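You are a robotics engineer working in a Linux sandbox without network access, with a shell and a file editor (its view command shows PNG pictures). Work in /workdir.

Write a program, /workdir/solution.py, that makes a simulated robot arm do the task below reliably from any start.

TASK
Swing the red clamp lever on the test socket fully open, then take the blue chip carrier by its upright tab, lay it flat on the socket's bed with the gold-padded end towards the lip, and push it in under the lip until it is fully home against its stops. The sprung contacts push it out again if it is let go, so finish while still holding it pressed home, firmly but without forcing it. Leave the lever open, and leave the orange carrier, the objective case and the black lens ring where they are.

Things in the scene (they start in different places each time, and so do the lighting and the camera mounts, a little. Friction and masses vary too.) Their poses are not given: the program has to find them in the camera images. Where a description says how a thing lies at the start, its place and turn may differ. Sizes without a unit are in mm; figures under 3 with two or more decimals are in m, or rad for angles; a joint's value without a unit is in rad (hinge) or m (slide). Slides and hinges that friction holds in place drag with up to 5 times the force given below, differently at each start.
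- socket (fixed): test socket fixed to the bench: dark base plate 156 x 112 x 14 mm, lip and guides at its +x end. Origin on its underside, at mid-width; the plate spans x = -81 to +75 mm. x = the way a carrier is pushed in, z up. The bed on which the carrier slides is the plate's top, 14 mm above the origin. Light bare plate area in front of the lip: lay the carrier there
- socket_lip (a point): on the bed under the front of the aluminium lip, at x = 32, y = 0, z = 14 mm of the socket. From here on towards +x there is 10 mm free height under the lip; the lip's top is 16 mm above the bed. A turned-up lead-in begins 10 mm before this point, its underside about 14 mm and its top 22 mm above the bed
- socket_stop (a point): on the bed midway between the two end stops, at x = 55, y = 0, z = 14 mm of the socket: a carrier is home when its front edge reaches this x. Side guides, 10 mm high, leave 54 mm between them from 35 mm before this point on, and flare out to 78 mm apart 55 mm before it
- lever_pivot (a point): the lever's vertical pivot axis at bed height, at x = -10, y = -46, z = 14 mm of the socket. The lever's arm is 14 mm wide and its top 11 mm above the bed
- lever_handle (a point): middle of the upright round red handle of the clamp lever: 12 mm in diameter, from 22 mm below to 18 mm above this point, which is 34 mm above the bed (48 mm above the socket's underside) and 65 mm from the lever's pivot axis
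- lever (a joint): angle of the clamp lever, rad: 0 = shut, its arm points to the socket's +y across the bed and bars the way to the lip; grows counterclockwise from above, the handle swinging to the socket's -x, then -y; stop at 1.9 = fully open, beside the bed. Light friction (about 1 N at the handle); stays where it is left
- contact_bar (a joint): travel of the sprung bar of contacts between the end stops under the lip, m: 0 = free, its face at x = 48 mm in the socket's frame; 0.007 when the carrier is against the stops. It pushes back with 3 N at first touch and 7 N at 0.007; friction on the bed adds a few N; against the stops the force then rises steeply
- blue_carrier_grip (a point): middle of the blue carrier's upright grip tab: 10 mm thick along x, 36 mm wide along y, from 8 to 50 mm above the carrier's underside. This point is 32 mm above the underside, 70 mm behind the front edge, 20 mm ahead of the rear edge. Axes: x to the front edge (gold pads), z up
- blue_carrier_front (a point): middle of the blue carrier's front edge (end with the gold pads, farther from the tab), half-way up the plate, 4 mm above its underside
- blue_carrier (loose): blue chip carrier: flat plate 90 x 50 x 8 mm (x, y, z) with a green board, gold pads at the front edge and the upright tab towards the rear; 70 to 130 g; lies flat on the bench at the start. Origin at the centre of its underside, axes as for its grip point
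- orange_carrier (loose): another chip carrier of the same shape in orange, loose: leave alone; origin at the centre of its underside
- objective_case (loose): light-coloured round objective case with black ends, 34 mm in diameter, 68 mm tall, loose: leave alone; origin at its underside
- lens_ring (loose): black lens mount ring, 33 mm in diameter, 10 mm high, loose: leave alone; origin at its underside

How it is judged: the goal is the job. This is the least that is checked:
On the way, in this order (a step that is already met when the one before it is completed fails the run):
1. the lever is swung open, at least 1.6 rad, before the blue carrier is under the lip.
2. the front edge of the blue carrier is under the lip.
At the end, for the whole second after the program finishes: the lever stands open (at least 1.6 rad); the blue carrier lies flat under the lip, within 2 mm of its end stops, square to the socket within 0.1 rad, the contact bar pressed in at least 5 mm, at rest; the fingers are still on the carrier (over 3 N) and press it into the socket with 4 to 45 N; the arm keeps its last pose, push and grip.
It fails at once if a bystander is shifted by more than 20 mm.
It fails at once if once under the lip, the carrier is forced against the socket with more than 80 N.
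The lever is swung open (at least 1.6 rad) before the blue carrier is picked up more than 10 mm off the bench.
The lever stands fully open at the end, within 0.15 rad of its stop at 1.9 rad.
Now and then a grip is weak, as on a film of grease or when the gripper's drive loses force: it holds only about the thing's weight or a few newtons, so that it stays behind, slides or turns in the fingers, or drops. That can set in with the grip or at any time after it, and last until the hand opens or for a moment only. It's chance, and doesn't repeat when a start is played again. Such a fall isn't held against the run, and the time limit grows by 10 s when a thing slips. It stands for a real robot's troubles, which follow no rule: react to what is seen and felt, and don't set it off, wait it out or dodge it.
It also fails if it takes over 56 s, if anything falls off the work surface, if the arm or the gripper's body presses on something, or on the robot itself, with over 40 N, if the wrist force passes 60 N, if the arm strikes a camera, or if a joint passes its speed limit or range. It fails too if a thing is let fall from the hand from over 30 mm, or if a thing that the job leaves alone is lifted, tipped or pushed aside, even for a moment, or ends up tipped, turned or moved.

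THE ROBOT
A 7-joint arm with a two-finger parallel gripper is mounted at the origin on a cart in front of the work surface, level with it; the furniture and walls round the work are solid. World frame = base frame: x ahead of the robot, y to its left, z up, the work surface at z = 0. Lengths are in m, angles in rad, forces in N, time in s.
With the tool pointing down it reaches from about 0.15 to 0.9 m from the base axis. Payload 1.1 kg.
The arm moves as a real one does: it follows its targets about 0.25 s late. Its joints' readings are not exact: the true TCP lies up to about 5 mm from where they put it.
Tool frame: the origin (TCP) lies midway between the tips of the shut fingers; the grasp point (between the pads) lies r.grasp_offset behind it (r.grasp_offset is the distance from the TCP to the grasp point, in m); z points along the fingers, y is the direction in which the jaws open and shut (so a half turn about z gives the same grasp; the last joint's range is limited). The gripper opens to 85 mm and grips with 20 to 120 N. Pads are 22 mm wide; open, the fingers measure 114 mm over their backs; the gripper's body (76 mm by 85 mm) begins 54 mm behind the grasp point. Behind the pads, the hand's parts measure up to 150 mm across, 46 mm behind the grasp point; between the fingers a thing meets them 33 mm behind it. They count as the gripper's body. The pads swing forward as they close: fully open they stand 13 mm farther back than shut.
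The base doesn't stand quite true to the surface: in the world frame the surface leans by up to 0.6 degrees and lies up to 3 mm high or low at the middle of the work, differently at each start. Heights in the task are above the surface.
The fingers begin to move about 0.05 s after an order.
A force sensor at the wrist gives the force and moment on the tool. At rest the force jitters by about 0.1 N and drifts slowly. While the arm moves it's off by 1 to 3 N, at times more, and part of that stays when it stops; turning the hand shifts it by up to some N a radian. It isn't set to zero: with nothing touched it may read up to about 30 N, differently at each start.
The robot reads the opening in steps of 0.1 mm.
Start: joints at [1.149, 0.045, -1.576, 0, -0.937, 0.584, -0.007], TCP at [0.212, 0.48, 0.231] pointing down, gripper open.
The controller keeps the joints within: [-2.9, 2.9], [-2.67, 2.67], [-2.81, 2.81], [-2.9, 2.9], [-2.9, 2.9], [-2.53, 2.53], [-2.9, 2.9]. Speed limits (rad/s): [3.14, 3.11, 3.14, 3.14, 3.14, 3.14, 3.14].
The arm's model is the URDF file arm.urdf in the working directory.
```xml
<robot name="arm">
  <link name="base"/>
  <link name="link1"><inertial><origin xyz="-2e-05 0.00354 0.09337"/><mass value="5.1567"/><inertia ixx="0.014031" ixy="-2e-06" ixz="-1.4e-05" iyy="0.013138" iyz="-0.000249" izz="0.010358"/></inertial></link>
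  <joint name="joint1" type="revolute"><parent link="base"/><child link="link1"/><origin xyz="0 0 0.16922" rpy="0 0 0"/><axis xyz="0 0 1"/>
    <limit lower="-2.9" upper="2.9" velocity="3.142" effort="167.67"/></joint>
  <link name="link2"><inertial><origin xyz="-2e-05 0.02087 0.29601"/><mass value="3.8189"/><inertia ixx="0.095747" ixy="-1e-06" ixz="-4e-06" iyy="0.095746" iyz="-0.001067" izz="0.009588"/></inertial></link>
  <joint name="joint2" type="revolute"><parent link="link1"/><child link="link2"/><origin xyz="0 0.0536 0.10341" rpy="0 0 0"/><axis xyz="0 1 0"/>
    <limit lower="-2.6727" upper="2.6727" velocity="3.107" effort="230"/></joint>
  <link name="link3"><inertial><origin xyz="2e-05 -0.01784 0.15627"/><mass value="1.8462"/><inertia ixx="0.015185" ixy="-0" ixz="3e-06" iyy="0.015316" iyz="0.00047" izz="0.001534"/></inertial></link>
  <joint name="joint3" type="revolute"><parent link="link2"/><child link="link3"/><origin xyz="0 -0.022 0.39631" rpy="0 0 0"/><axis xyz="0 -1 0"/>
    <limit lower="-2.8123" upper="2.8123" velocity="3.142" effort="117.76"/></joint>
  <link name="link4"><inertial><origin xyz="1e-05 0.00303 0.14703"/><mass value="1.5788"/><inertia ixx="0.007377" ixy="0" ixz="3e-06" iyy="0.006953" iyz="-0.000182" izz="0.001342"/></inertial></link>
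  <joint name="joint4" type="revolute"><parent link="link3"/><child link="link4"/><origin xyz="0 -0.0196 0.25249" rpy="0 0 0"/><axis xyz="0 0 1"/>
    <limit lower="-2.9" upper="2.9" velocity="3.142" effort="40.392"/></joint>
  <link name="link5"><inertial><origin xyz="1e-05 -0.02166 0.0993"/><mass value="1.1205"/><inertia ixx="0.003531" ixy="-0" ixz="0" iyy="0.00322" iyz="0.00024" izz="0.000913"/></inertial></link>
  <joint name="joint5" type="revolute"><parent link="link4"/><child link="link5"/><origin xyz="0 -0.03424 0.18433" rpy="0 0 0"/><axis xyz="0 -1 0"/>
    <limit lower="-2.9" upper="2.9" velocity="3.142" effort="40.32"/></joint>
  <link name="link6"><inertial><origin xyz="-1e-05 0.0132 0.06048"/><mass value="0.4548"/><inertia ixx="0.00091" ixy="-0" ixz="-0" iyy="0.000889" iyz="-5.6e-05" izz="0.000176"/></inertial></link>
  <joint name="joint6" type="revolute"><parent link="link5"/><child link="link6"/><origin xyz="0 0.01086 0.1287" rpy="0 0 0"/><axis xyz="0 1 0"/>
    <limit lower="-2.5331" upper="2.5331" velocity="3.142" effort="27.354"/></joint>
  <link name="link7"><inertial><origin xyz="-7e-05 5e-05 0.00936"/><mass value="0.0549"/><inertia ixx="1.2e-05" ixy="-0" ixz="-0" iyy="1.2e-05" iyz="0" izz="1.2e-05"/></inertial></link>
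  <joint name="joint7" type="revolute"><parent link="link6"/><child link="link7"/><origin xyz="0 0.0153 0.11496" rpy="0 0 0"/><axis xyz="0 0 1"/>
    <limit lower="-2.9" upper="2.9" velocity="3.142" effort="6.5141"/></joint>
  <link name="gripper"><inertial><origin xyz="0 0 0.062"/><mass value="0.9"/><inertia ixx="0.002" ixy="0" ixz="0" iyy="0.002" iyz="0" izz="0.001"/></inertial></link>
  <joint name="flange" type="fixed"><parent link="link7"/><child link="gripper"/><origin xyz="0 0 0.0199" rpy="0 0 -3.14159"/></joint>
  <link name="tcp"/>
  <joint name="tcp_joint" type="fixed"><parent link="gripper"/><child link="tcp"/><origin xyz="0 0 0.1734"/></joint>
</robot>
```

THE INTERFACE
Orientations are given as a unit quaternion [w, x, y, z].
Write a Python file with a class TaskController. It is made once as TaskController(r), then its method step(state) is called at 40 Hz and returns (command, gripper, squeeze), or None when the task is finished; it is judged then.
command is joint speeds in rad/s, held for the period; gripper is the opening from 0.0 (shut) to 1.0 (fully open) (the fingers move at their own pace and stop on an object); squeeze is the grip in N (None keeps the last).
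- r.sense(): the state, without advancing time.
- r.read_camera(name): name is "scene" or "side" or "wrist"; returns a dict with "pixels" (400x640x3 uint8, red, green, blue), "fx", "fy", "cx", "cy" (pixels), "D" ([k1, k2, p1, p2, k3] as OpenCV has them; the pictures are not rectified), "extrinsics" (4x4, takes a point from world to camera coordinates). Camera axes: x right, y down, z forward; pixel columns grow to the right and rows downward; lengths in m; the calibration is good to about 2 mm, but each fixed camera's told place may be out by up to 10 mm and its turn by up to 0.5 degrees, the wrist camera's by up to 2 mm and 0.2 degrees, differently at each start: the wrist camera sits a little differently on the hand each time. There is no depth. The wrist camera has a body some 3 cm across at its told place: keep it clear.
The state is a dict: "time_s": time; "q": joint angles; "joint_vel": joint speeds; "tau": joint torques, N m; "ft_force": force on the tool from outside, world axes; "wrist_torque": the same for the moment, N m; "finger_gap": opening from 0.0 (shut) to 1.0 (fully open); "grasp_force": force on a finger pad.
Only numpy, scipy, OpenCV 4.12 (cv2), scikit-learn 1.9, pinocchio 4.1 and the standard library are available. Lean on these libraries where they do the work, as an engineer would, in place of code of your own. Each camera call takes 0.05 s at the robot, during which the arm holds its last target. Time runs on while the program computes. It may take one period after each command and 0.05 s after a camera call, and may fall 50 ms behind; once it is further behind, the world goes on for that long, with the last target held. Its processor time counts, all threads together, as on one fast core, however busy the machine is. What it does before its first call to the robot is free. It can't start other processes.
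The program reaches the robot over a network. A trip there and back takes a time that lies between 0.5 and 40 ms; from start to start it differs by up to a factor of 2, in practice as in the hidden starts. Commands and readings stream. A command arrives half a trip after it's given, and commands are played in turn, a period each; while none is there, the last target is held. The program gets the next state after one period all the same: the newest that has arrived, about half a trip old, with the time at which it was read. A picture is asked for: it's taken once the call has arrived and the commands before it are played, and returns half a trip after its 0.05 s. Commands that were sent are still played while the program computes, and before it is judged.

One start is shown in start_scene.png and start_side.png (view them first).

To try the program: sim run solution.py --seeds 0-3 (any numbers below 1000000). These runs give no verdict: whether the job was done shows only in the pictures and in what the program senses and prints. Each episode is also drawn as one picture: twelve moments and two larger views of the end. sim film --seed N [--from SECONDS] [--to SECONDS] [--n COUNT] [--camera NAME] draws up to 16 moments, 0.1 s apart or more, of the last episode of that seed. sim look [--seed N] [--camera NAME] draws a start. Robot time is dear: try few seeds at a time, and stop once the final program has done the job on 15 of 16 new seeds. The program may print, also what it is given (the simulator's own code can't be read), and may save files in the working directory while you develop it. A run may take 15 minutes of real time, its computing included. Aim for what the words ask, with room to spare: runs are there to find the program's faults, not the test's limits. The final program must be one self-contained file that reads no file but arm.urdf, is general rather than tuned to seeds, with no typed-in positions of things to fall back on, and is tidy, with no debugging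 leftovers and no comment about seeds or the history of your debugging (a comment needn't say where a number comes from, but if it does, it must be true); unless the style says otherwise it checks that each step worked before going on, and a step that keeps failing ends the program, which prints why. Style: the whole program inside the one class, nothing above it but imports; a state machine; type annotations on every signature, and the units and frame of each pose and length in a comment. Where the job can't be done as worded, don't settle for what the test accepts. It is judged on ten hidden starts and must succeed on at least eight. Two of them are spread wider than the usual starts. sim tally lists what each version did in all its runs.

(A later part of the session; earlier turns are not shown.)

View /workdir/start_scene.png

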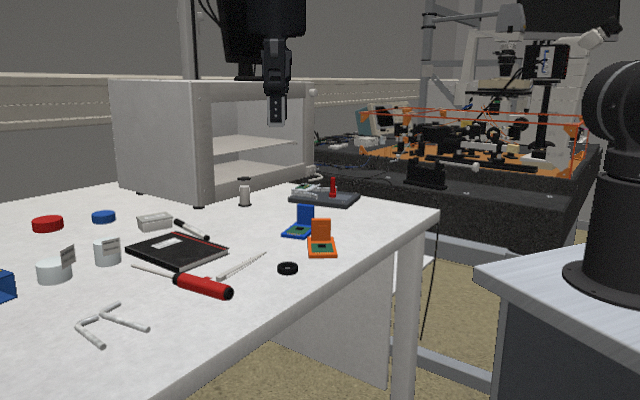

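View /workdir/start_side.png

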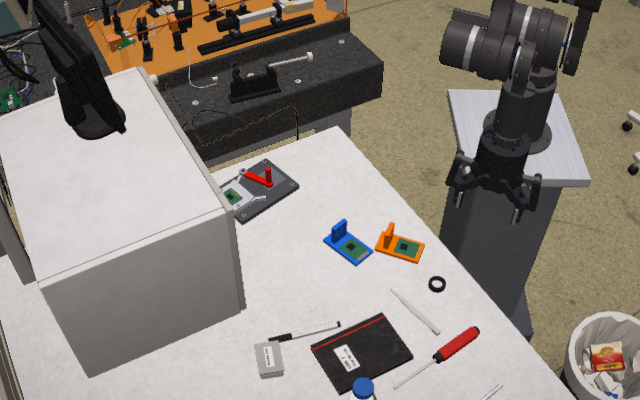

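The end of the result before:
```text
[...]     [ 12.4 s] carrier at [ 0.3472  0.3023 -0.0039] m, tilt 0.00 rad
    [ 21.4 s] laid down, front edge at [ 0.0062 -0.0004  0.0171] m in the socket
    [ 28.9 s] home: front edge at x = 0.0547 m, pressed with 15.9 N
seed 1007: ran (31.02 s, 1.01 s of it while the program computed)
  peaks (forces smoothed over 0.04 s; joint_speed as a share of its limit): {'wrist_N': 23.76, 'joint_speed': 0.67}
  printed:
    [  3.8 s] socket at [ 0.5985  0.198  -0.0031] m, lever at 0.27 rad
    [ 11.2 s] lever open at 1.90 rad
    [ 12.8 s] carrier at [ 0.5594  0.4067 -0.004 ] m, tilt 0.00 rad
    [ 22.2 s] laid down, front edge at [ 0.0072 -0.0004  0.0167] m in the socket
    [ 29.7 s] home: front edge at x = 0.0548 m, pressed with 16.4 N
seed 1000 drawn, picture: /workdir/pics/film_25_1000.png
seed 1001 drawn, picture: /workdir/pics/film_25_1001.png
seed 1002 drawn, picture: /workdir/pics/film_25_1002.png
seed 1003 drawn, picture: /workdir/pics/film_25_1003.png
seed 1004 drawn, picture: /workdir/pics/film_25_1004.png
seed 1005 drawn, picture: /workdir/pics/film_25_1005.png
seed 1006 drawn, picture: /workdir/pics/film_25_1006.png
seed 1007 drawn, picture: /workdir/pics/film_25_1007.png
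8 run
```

```bash
cd /workdir; sim run solution.py --seeds 1008-1015; cat > dev/sheet.py <<'E'
import cv2,numpy as np,glob,sys
o=[]
for s in range(int(sys.argv[1]),int(sys.argv[2])+1):
    im=cv2.imread(sorted(glob.glob(f'pics/film_*_{s}.png'))[-1])
    a=cv2.resize(im[60:180,60:260],(400,240),interpolation=cv2.INTER_CUBIC); b=cv2.resize(im[510:630,960:1160],(400,240),interpolation=cv2.INTER_CUBIC)
    r=np.hstack([a,b,cv2.resize(im[675:],(640,240),interpolation=cv2.INTER_AREA)]); cv2.putText(r,str(s),(5,230),0,.8,(0,0,255),2); o.append(r)
cv2.imwrite(sys.argv[3],np.vstack(o))
E
python3 dev/sheet.py 1000 1007 dev/m0.png; python3 dev/sheet.py 1008 1015 dev/m1.png
```

View /workdir/dev/m0.png

View /workdir/dev/m1.png

```text
seed 1008: ran (37.32 s, 1.3 s of it while the program computed)
  peaks (forces smoothed over 0.04 s; joint_speed as a share of its limit): {'wrist_N': 21.54, 'joint_speed': 0.78}
  printed:
    [  3.7 s] socket at [ 4.594e-01  1.768e-01 -2.000e-04] m, lever at 0.35 rad
    [ 11.1 s] lever open at 1.89 rad
    [ 12.6 s] carrier at [0.3884 0.3362 0.0006] m, tilt 0.00 rad
    [ 16.4 s] LIFT failed: the grip is poor (14.3 N at a gap of 9.8 mm)
    [ 19.6 s] carrier at [ 3.878e-01  3.382e-01 -2.000e-04] m, tilt 0.00 rad
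    [ 28.4 s] laid down, front edge at [ 0.0069 -0.0004  0.0167] m in the socket
    [ 36.0 s] home: front edge at x = 0.0543 m, pressed with 17.3 N
seed 1009: ran (31.5 s, 0.97 s of it while the program computed)
  peaks (forces smoothed over 0.04 s; joint_speed as a share of its limit): {'wrist_N': 22.28, 'joint_speed': 0.67}
  printed:
    [  3.9 s] socket at [ 0.4911  0.1052 -0.0056] m, lever at 0.29 rad
    [ 11.5 s] lever open at 1.90 rad
    [ 13.3 s] carrier at [ 0.5195  0.3565 -0.0017] m, tilt 0.00 rad
    [ 22.7 s] laid down, front edge at [ 0.0069 -0.0002  0.017 ] m in the socket
    [ 30.2 s] home: front edge at x = 0.0547 m, pressed with 16.2 N
seed 1010: ran (35.31 s, 0.82 s of it while the program computed)
  peaks (forces smoothed over 0.04 s; joint_speed as a share of its limit): {'wrist_N': 22.18, 'joint_speed': 0.78}
  printed:
    [  3.7 s] socket at [ 0.464   0.2015 -0.003 ] m, lever at 0.29 rad
    [ 11.5 s] lever open at 1.90 rad
    [ 13.3 s] carrier at [ 0.3649  0.3081 -0.0022] m, tilt 0.00 rad
    [ 15.8 s] GRASP failed: the grip is poor (3.4 N at a gap of 9.9 mm)
    [ 17.8 s] carrier at [ 0.3649  0.3085 -0.0022] m, tilt 0.00 rad
    [ 26.3 s] laid down, front edge at [ 0.0068 -0.0005  0.0166] m in the socket
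    [ 34.0 s] home: front edge at x = 0.0550 m, pressed with 17.2 N
seed 1011: ran (31.46 s, 0.75 s of it while the program computed)
  peaks (forces smoothed over 0.04 s; joint_speed as a share of its limit): {'wrist_N': 22.66, 'joint_speed': 0.73}
  printed:
    [  4.0 s] socket at [ 0.5211  0.1381 -0.003 ] m, lever at 0.03 rad
    [ 11.6 s] lever open at 1.90 rad
    [ 13.2 s] carrier at [ 0.3684  0.3407 -0.0021] m, tilt 0.00 rad
    [ 22.6 s] laid down, front edge at [ 0.007  -0.0002  0.0159] m in the socket
    [ 30.2 s] home: front edge at x = 0.0551 m, pressed with 16.0 N
seed 1012: ran (40.38 s, 1.19 s of it while the program computed)
  peaks (forces smoothed over 0.04 s; joint_speed as a share of its limit): {'wrist_N': 22.08, 'joint_speed': 0.79}
  printed:
    [  3.7 s] socket at [4.824e-01 2.333e-01 4.000e-04] m, lever at 0.16 rad
    [ 11.3 s] lever open at 1.90 rad
    [ 12.7 s] carrier at [ 4.939e-01  3.992e-01 -3.000e-04] m, tilt 0.00 rad
    [ 15.2 s] GRASP failed: the grip is poor (3.5 N at a gap of 9.9 mm)
    [ 17.2 s] carrier at [ 0.4927  0.3991 -0.0006] m, tilt 0.00 rad
    [ 19.8 s] GRASP failed: the grip is poor (2.8 N at a gap of 9.9 mm)
    [ 21.8 s] carrier at [ 0.4915  0.3995 -0.0008] m, tilt 0.00 rad
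    [ 31.4 s] laid down, front edge at [ 0.0071 -0.0002  0.016 ] m in the socket
    [ 39.1 s] home: front edge at x = 0.0547 m, pressed with 16.8 N
seed 1013: ran (31.42 s, 1.02 s of it while the program computed)
  peaks (forces smoothed over 0.04 s; joint_speed as a share of its limit): {'wrist_N': 23.82, 'joint_speed': 0.64}
  printed:
    [  3.9 s] socket at [ 0.6207  0.2558 -0.0055] m, lever at 0.26 rad
    [ 11.4 s] lever open at 1.90 rad
    [ 12.9 s] carrier at [ 0.4116  0.4077 -0.0028] m, tilt 0.00 rad
    [ 22.4 s] laid down, front edge at [ 0.0068 -0.0006  0.0165] m in the socket
    [ 30.1 s] home: front edge at x = 0.0549 m, pressed with 17.4 N
seed 1014: ran (30.23 s, 0.68 s of it while the program computed)
  peaks (forces smoothed over 0.04 s; joint_speed as a share of its limit): {'wrist_N': 23.13, 'joint_speed': 0.68}
  printed:
    [  3.6 s] socket at [ 0.5418  0.2077 -0.0038] m, lever at 0.17 rad
    [ 11.1 s] lever open at 1.90 rad
    [ 12.3 s] carrier at [ 0.4286  0.2941 -0.0041] m, tilt 0.00 rad
    [ 21.2 s] laid down, front edge at [ 0.007  -0.0006  0.0158] m in the socket
    [ 28.9 s] home: front edge at x = 0.0545 m, pressed with 17.2 N
seed 1015: ran (36.89 s, 0.96 s of it while the program computed)
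  peaks (forces smoothed over 0.04 s; joint_speed as a share of its limit): {'wrist_N': 21.79, 'joint_speed': 0.71}
  printed:
    [  4.0 s] socket at [ 0.4568  0.1629 -0.0032] m, lever at 0.01 rad
    [ 11.6 s] lever open at 1.90 rad
    [ 13.0 s] carrier at [ 0.5105  0.3392 -0.0009] m, tilt 0.00 rad
    [ 16.0 s] LIFT failed: the grip is poor (23.5 N at a gap of 9.7 mm)
    [ 18.9 s] carrier at [5.105e-01 3.382e-01 2.000e-04] m, tilt 0.00 rad
    [ 28.1 s] laid down, front edge at [0.0069 0.0001 0.0168] m in the socket
    [ 35.6 s] home: front edge at x = 0.0547 m, pressed with 16.3 N
seed 1008 drawn, picture: /workdir/pics/film_33_1008.png
seed 1009 drawn, picture: /workdir/pics/film_33_1009.png
seed 1010 drawn, picture: /workdir/pics/film_33_1010.png
seed 1011 drawn, picture: /workdir/pics/film_33_1011.png
seed 1012 drawn, picture: /workdir/pics/film_33_1012.png
seed 1013 drawn, picture: /workdir/pics/film_33_1013.png
seed 1014 drawn, picture: /workdir/pics/film_33_1014.png
seed 1015 drawn, picture: /workdir/pics/film_33_1015.png
8 run
```

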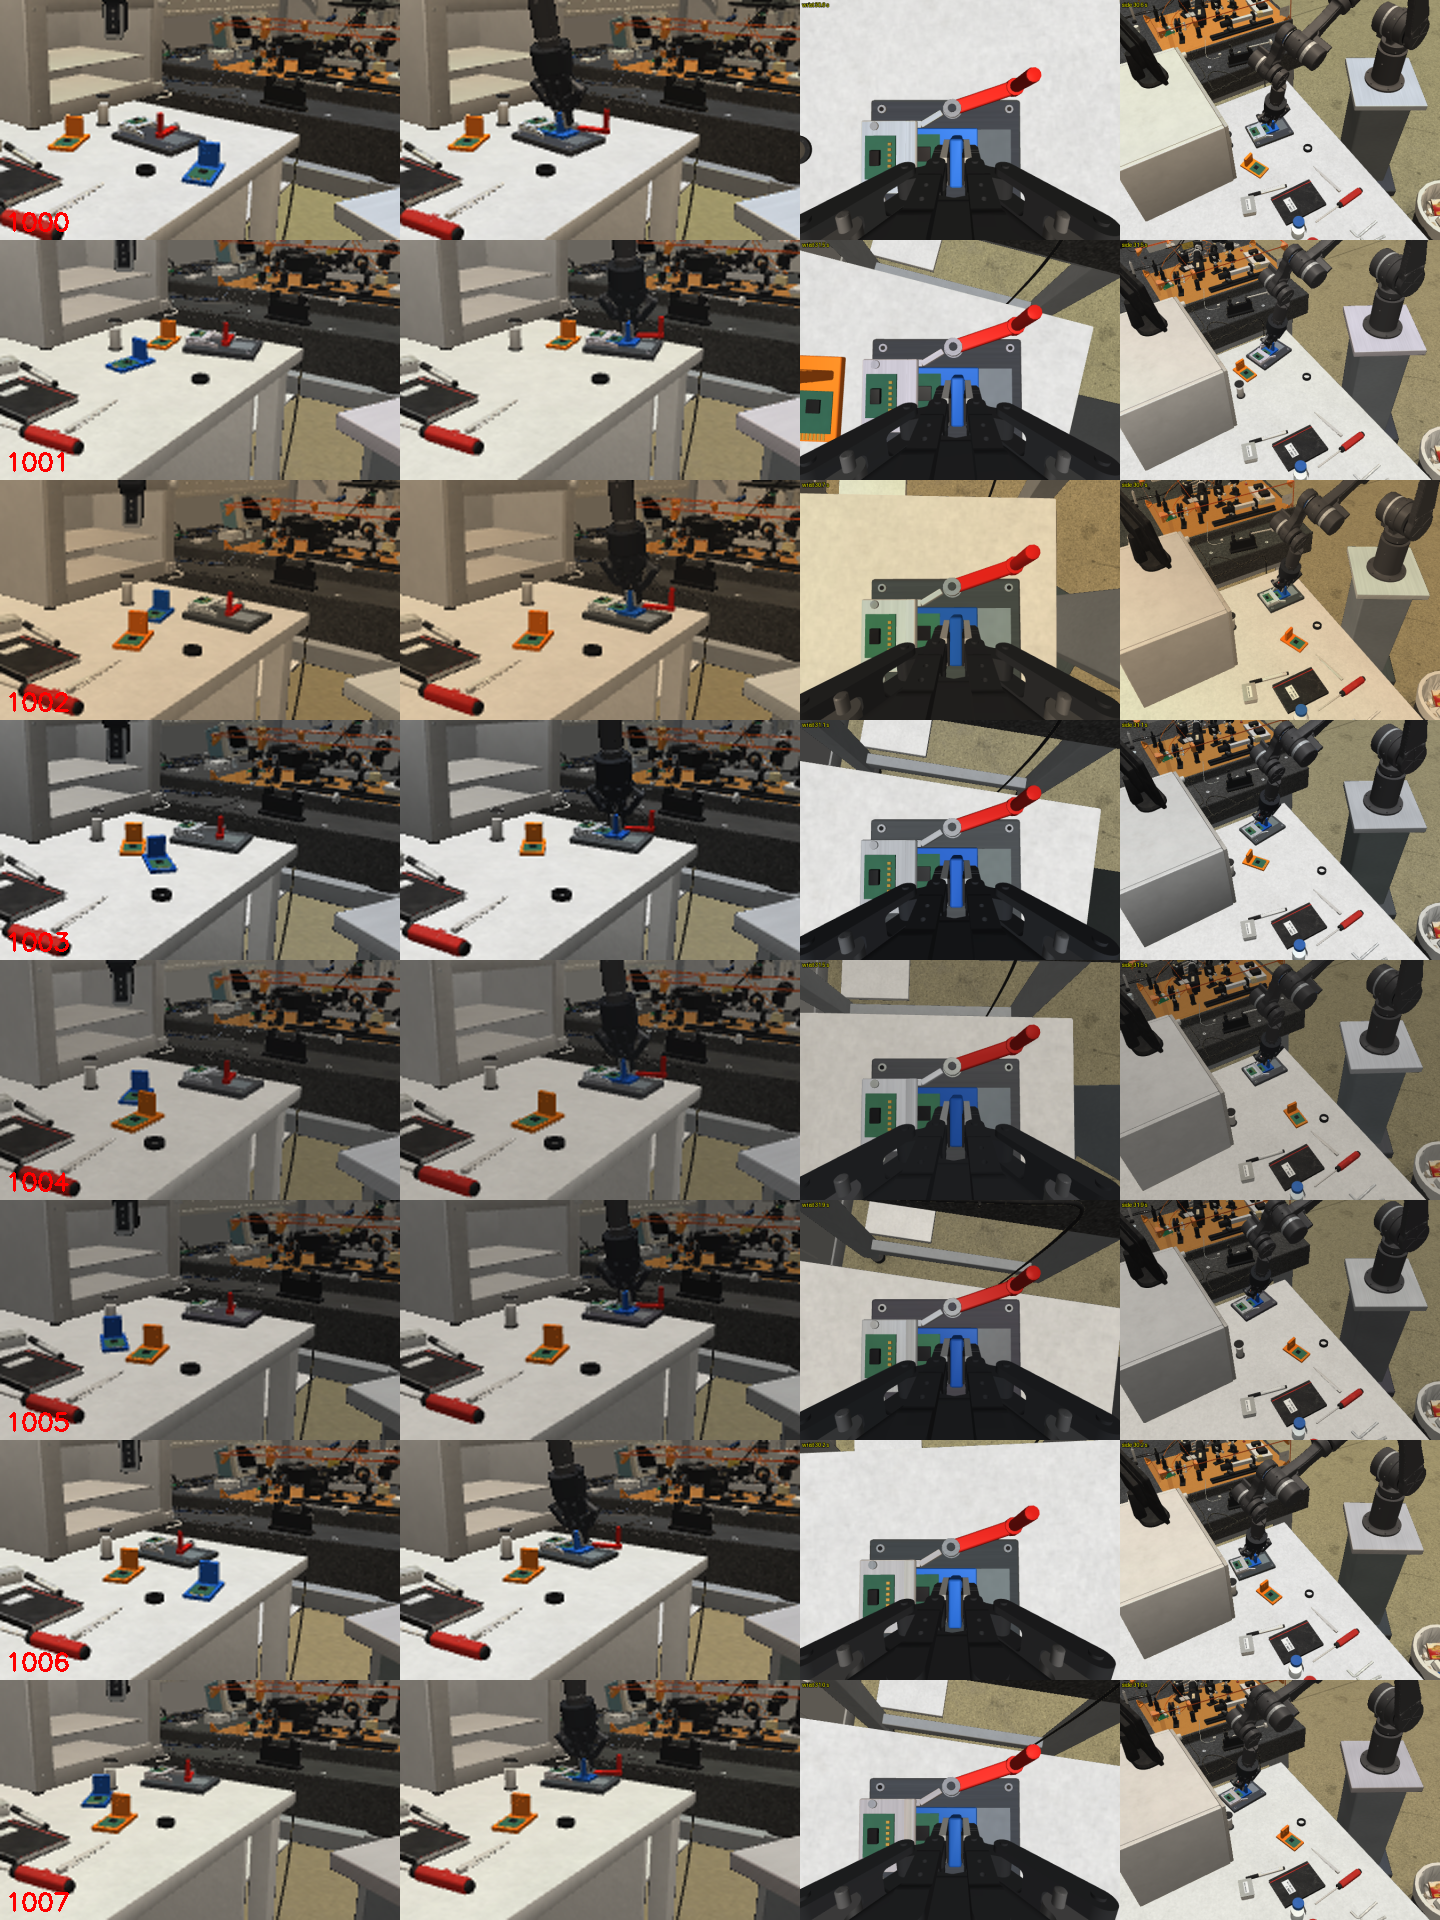

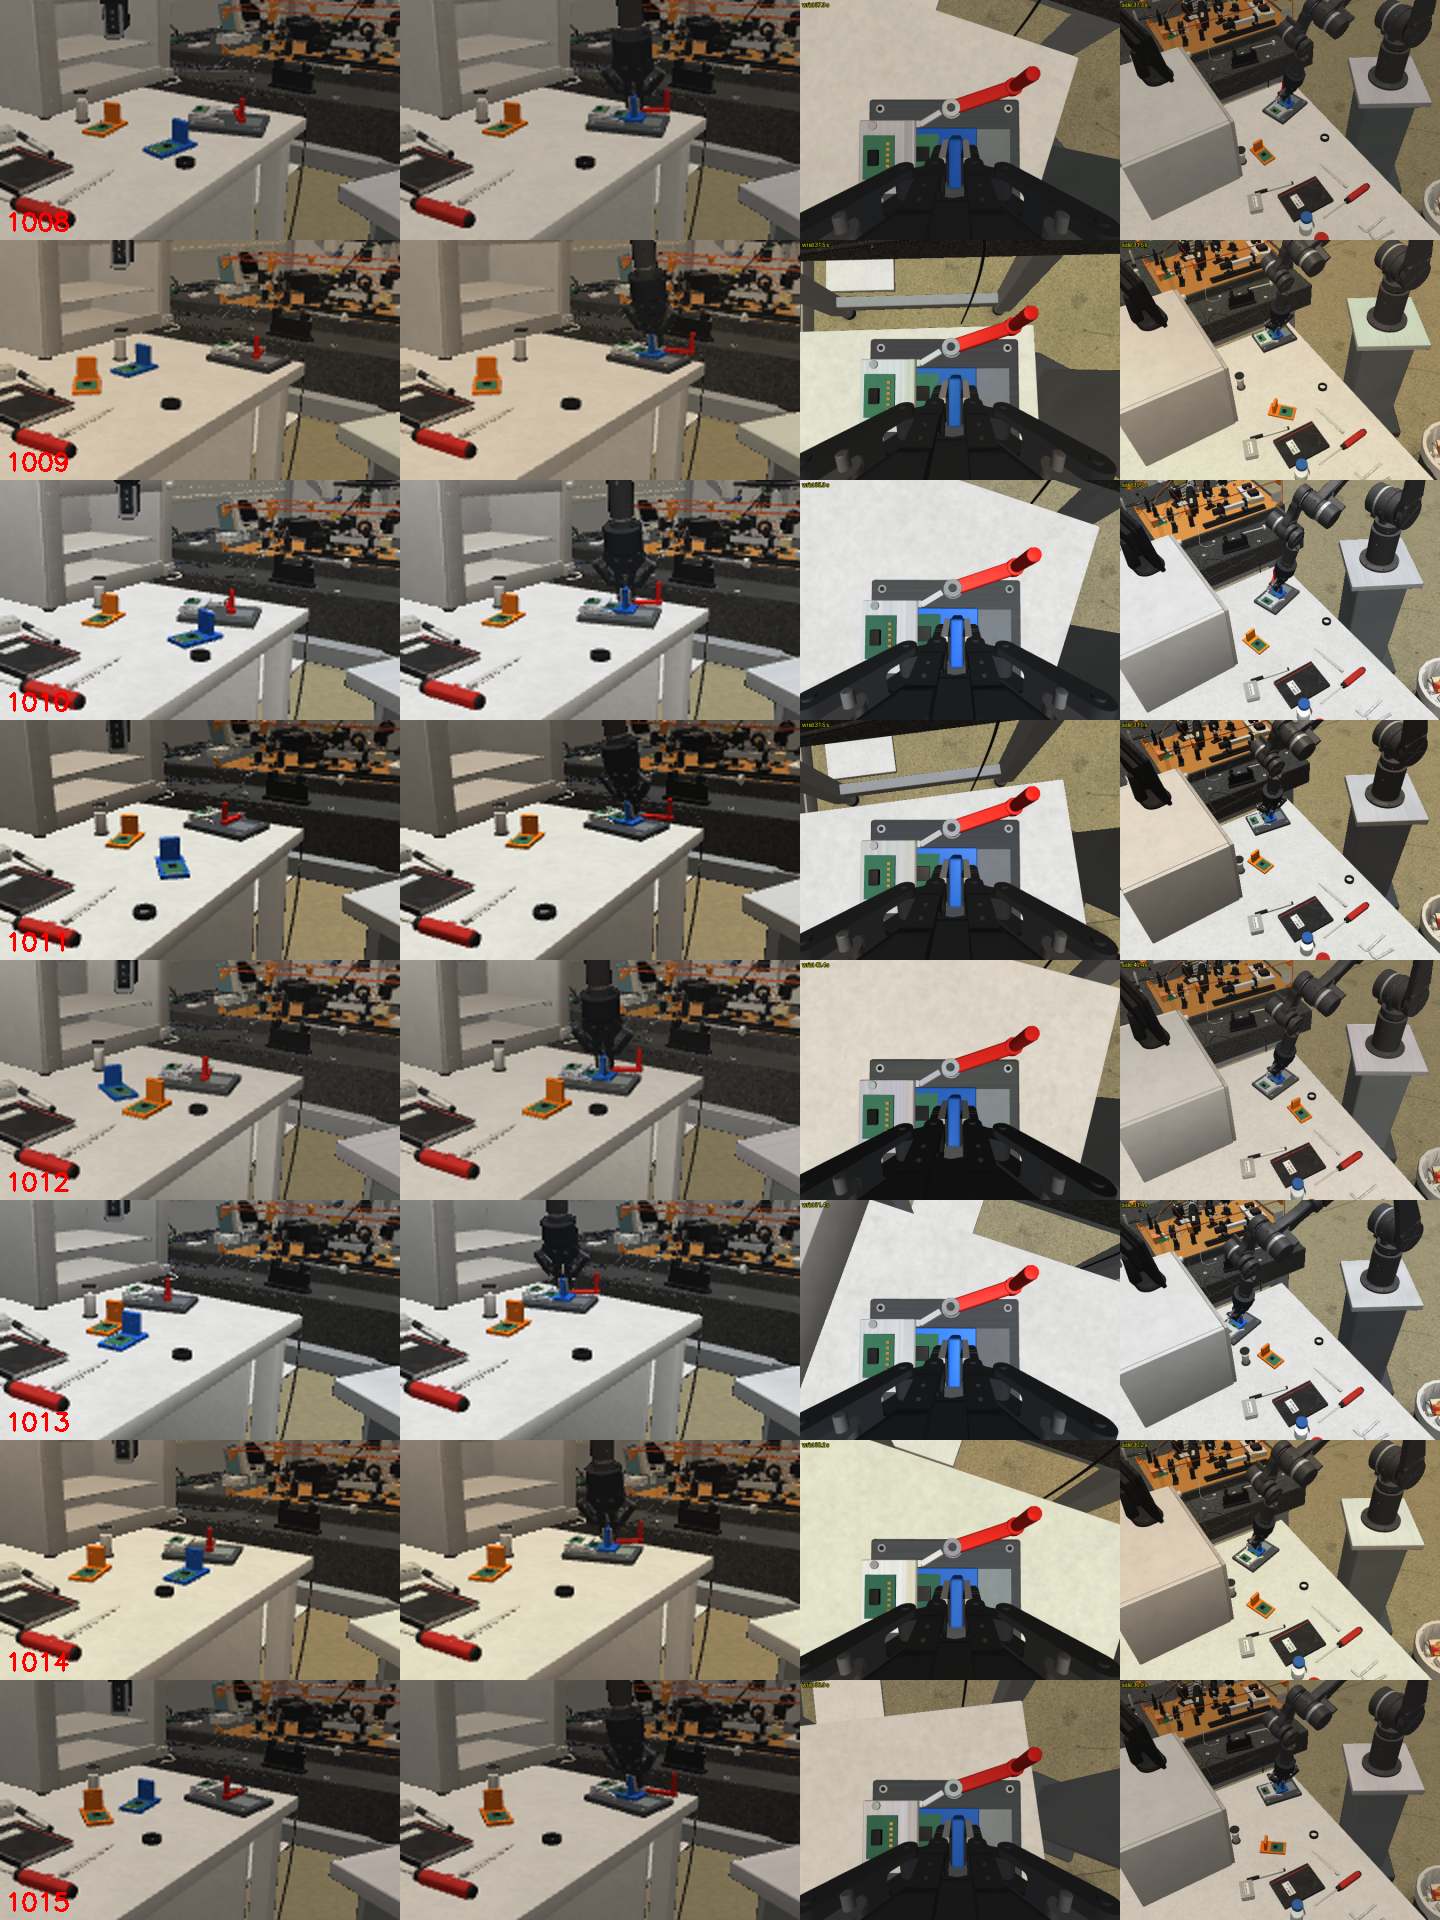

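```bash
cd /workdir; a=$(sim film --seed 1008 --from 16 --to 19 --n 8 --camera wrist | grep -o '/workdir.*png'); b=$(sim film --seed 1015 --from 15.6 --to 18.4 --n 8 --camera wrist| grep -o '/workdir.*png'); python3 -c "
import cv2,numpy as np
cv2.imwrite('dev/m.png',np.vstack([cv2.imread('$a'),cv2.imread('$b')]))"; sim tally
```

View /workdir/dev/m.png

```text
version 1, dev/p0.py: 1 runs, on seeds 0; peak wrist force 0 N, highest fall 0 mm, largest shift of a thing to be left alone 0 mm
version 2, dev/p1.py: 2 runs, on seeds 5,8; peak wrist force 1 N, highest fall 0 mm, largest shift of a thing to be left alone 0 mm
version 3, dev/cur.py: 1 runs, on seeds 8; peak wrist force 37 N, highest fall 2 mm, largest shift of a thing to be left alone 0 mm
version 4, dev/cur.py: 1 runs, on seeds 23; peak wrist force 22 N, highest fall 0 mm, largest shift of a thing to be left alone 0 mm
version 5, dev/cur.py: 6 runs, on seeds 10-15; peak wrist force 24 N, highest fall 0 mm, largest shift of a thing to be left alone 0 mm
version 6, dev/cur.py: 1 runs, on seeds 14; peak wrist force 22 N, highest fall 39 mm, largest shift of a thing to be left alone 0 mm
version 7, dev/cur.py: 1 runs, on seeds 16; peak wrist force 24 N, highest fall 55 mm, largest shift of a thing to be left alone 0 mm
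version 8, dev/cur.py: 1 runs, on seeds 53; peak wrist force 22 N, highest fall 0 mm, largest shift of a thing to be left alone 0 mm
version 9, dev/cur.py: 1 runs, on seeds 69; peak wrist force 23 N, highest fall 1 mm, largest shift of a thing to be left alone 0 mm
version 10, dev/cur.py: 1 runs, on seeds 26; peak wrist force 25 N, highest fall 65 mm, largest shift of a thing to be left alone 0 mm
version 11, dev/cur.py: 1 runs, on seeds 41; peak wrist force 22 N, highest fall 64 mm, largest shift of a thing to be left alone 0 mm
version 12, solution.py as it stands: 16 runs, on seeds 1000-1015; peak wrist force 24 N, highest fall 0 mm, largest shift of a thing to be left alone 0 mm
```

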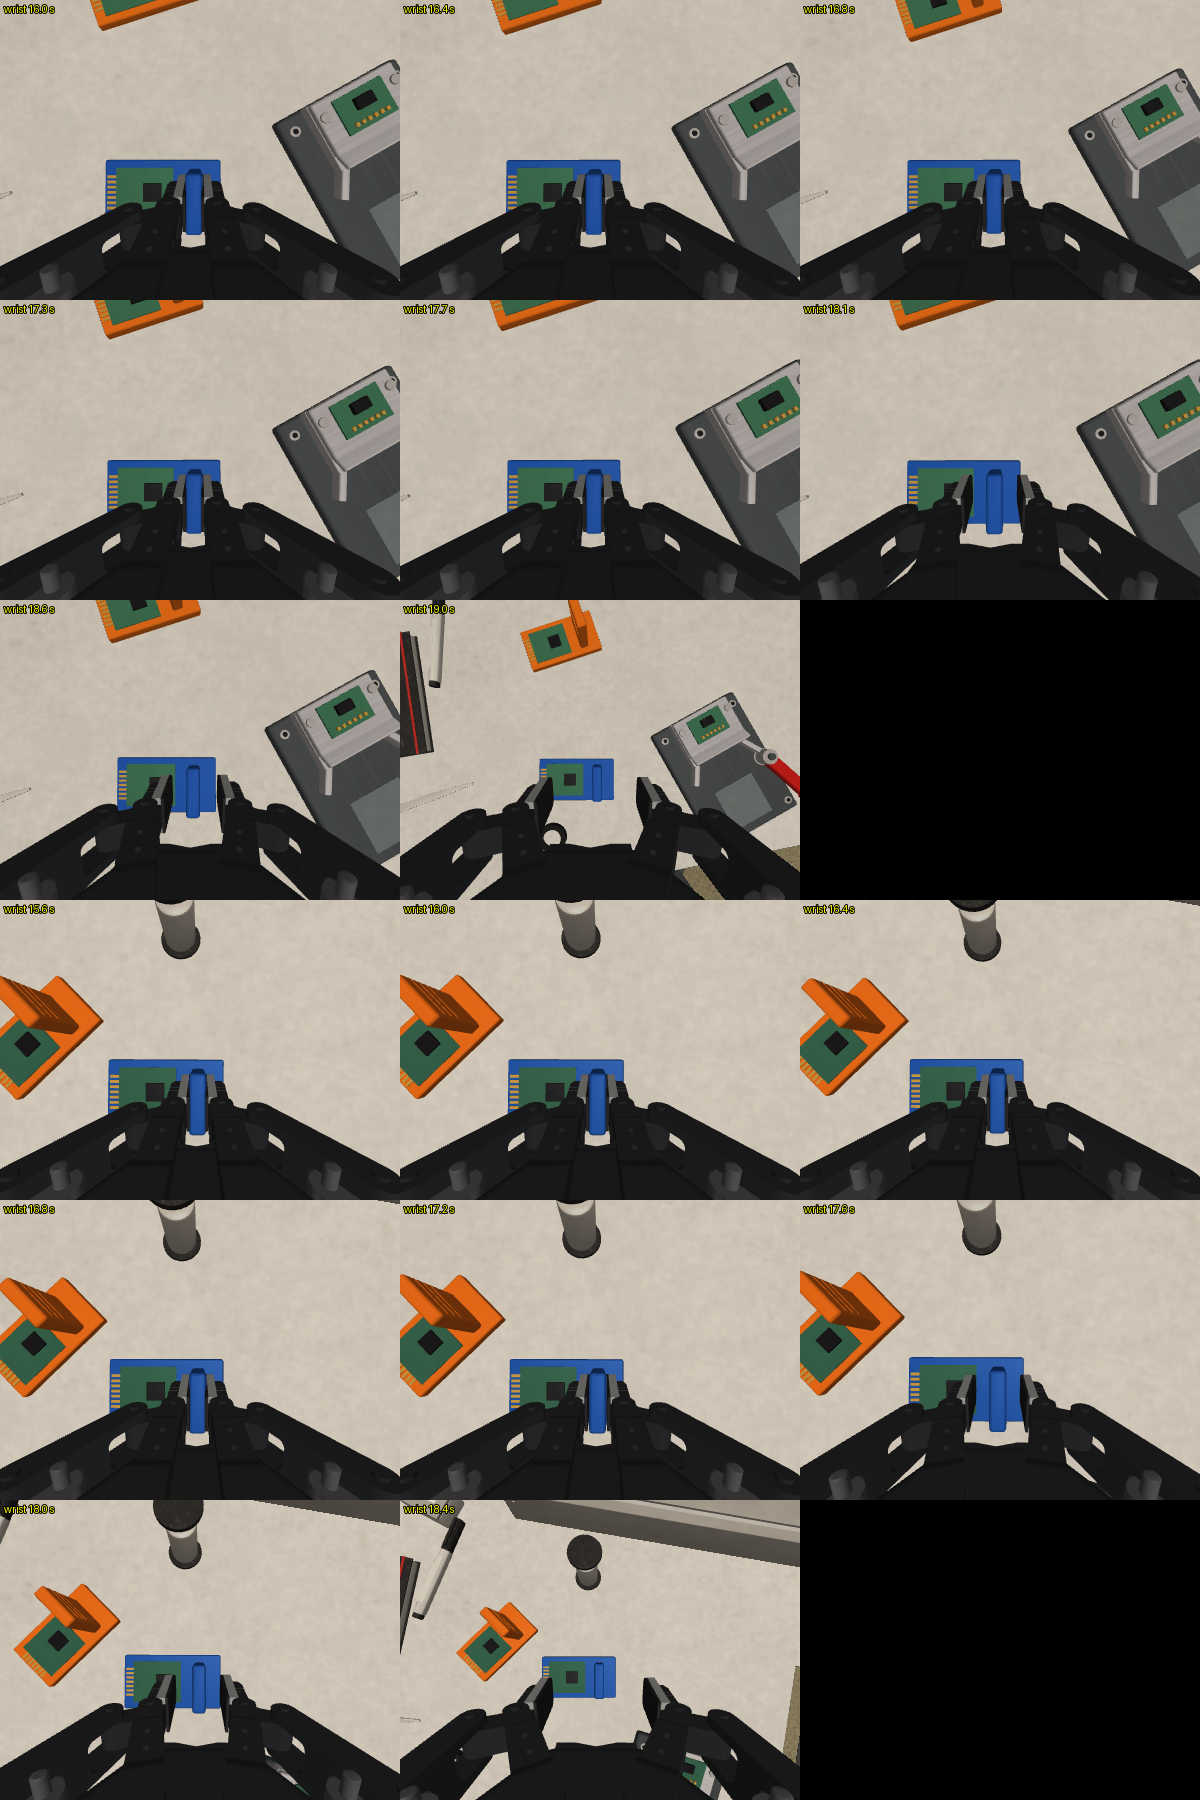

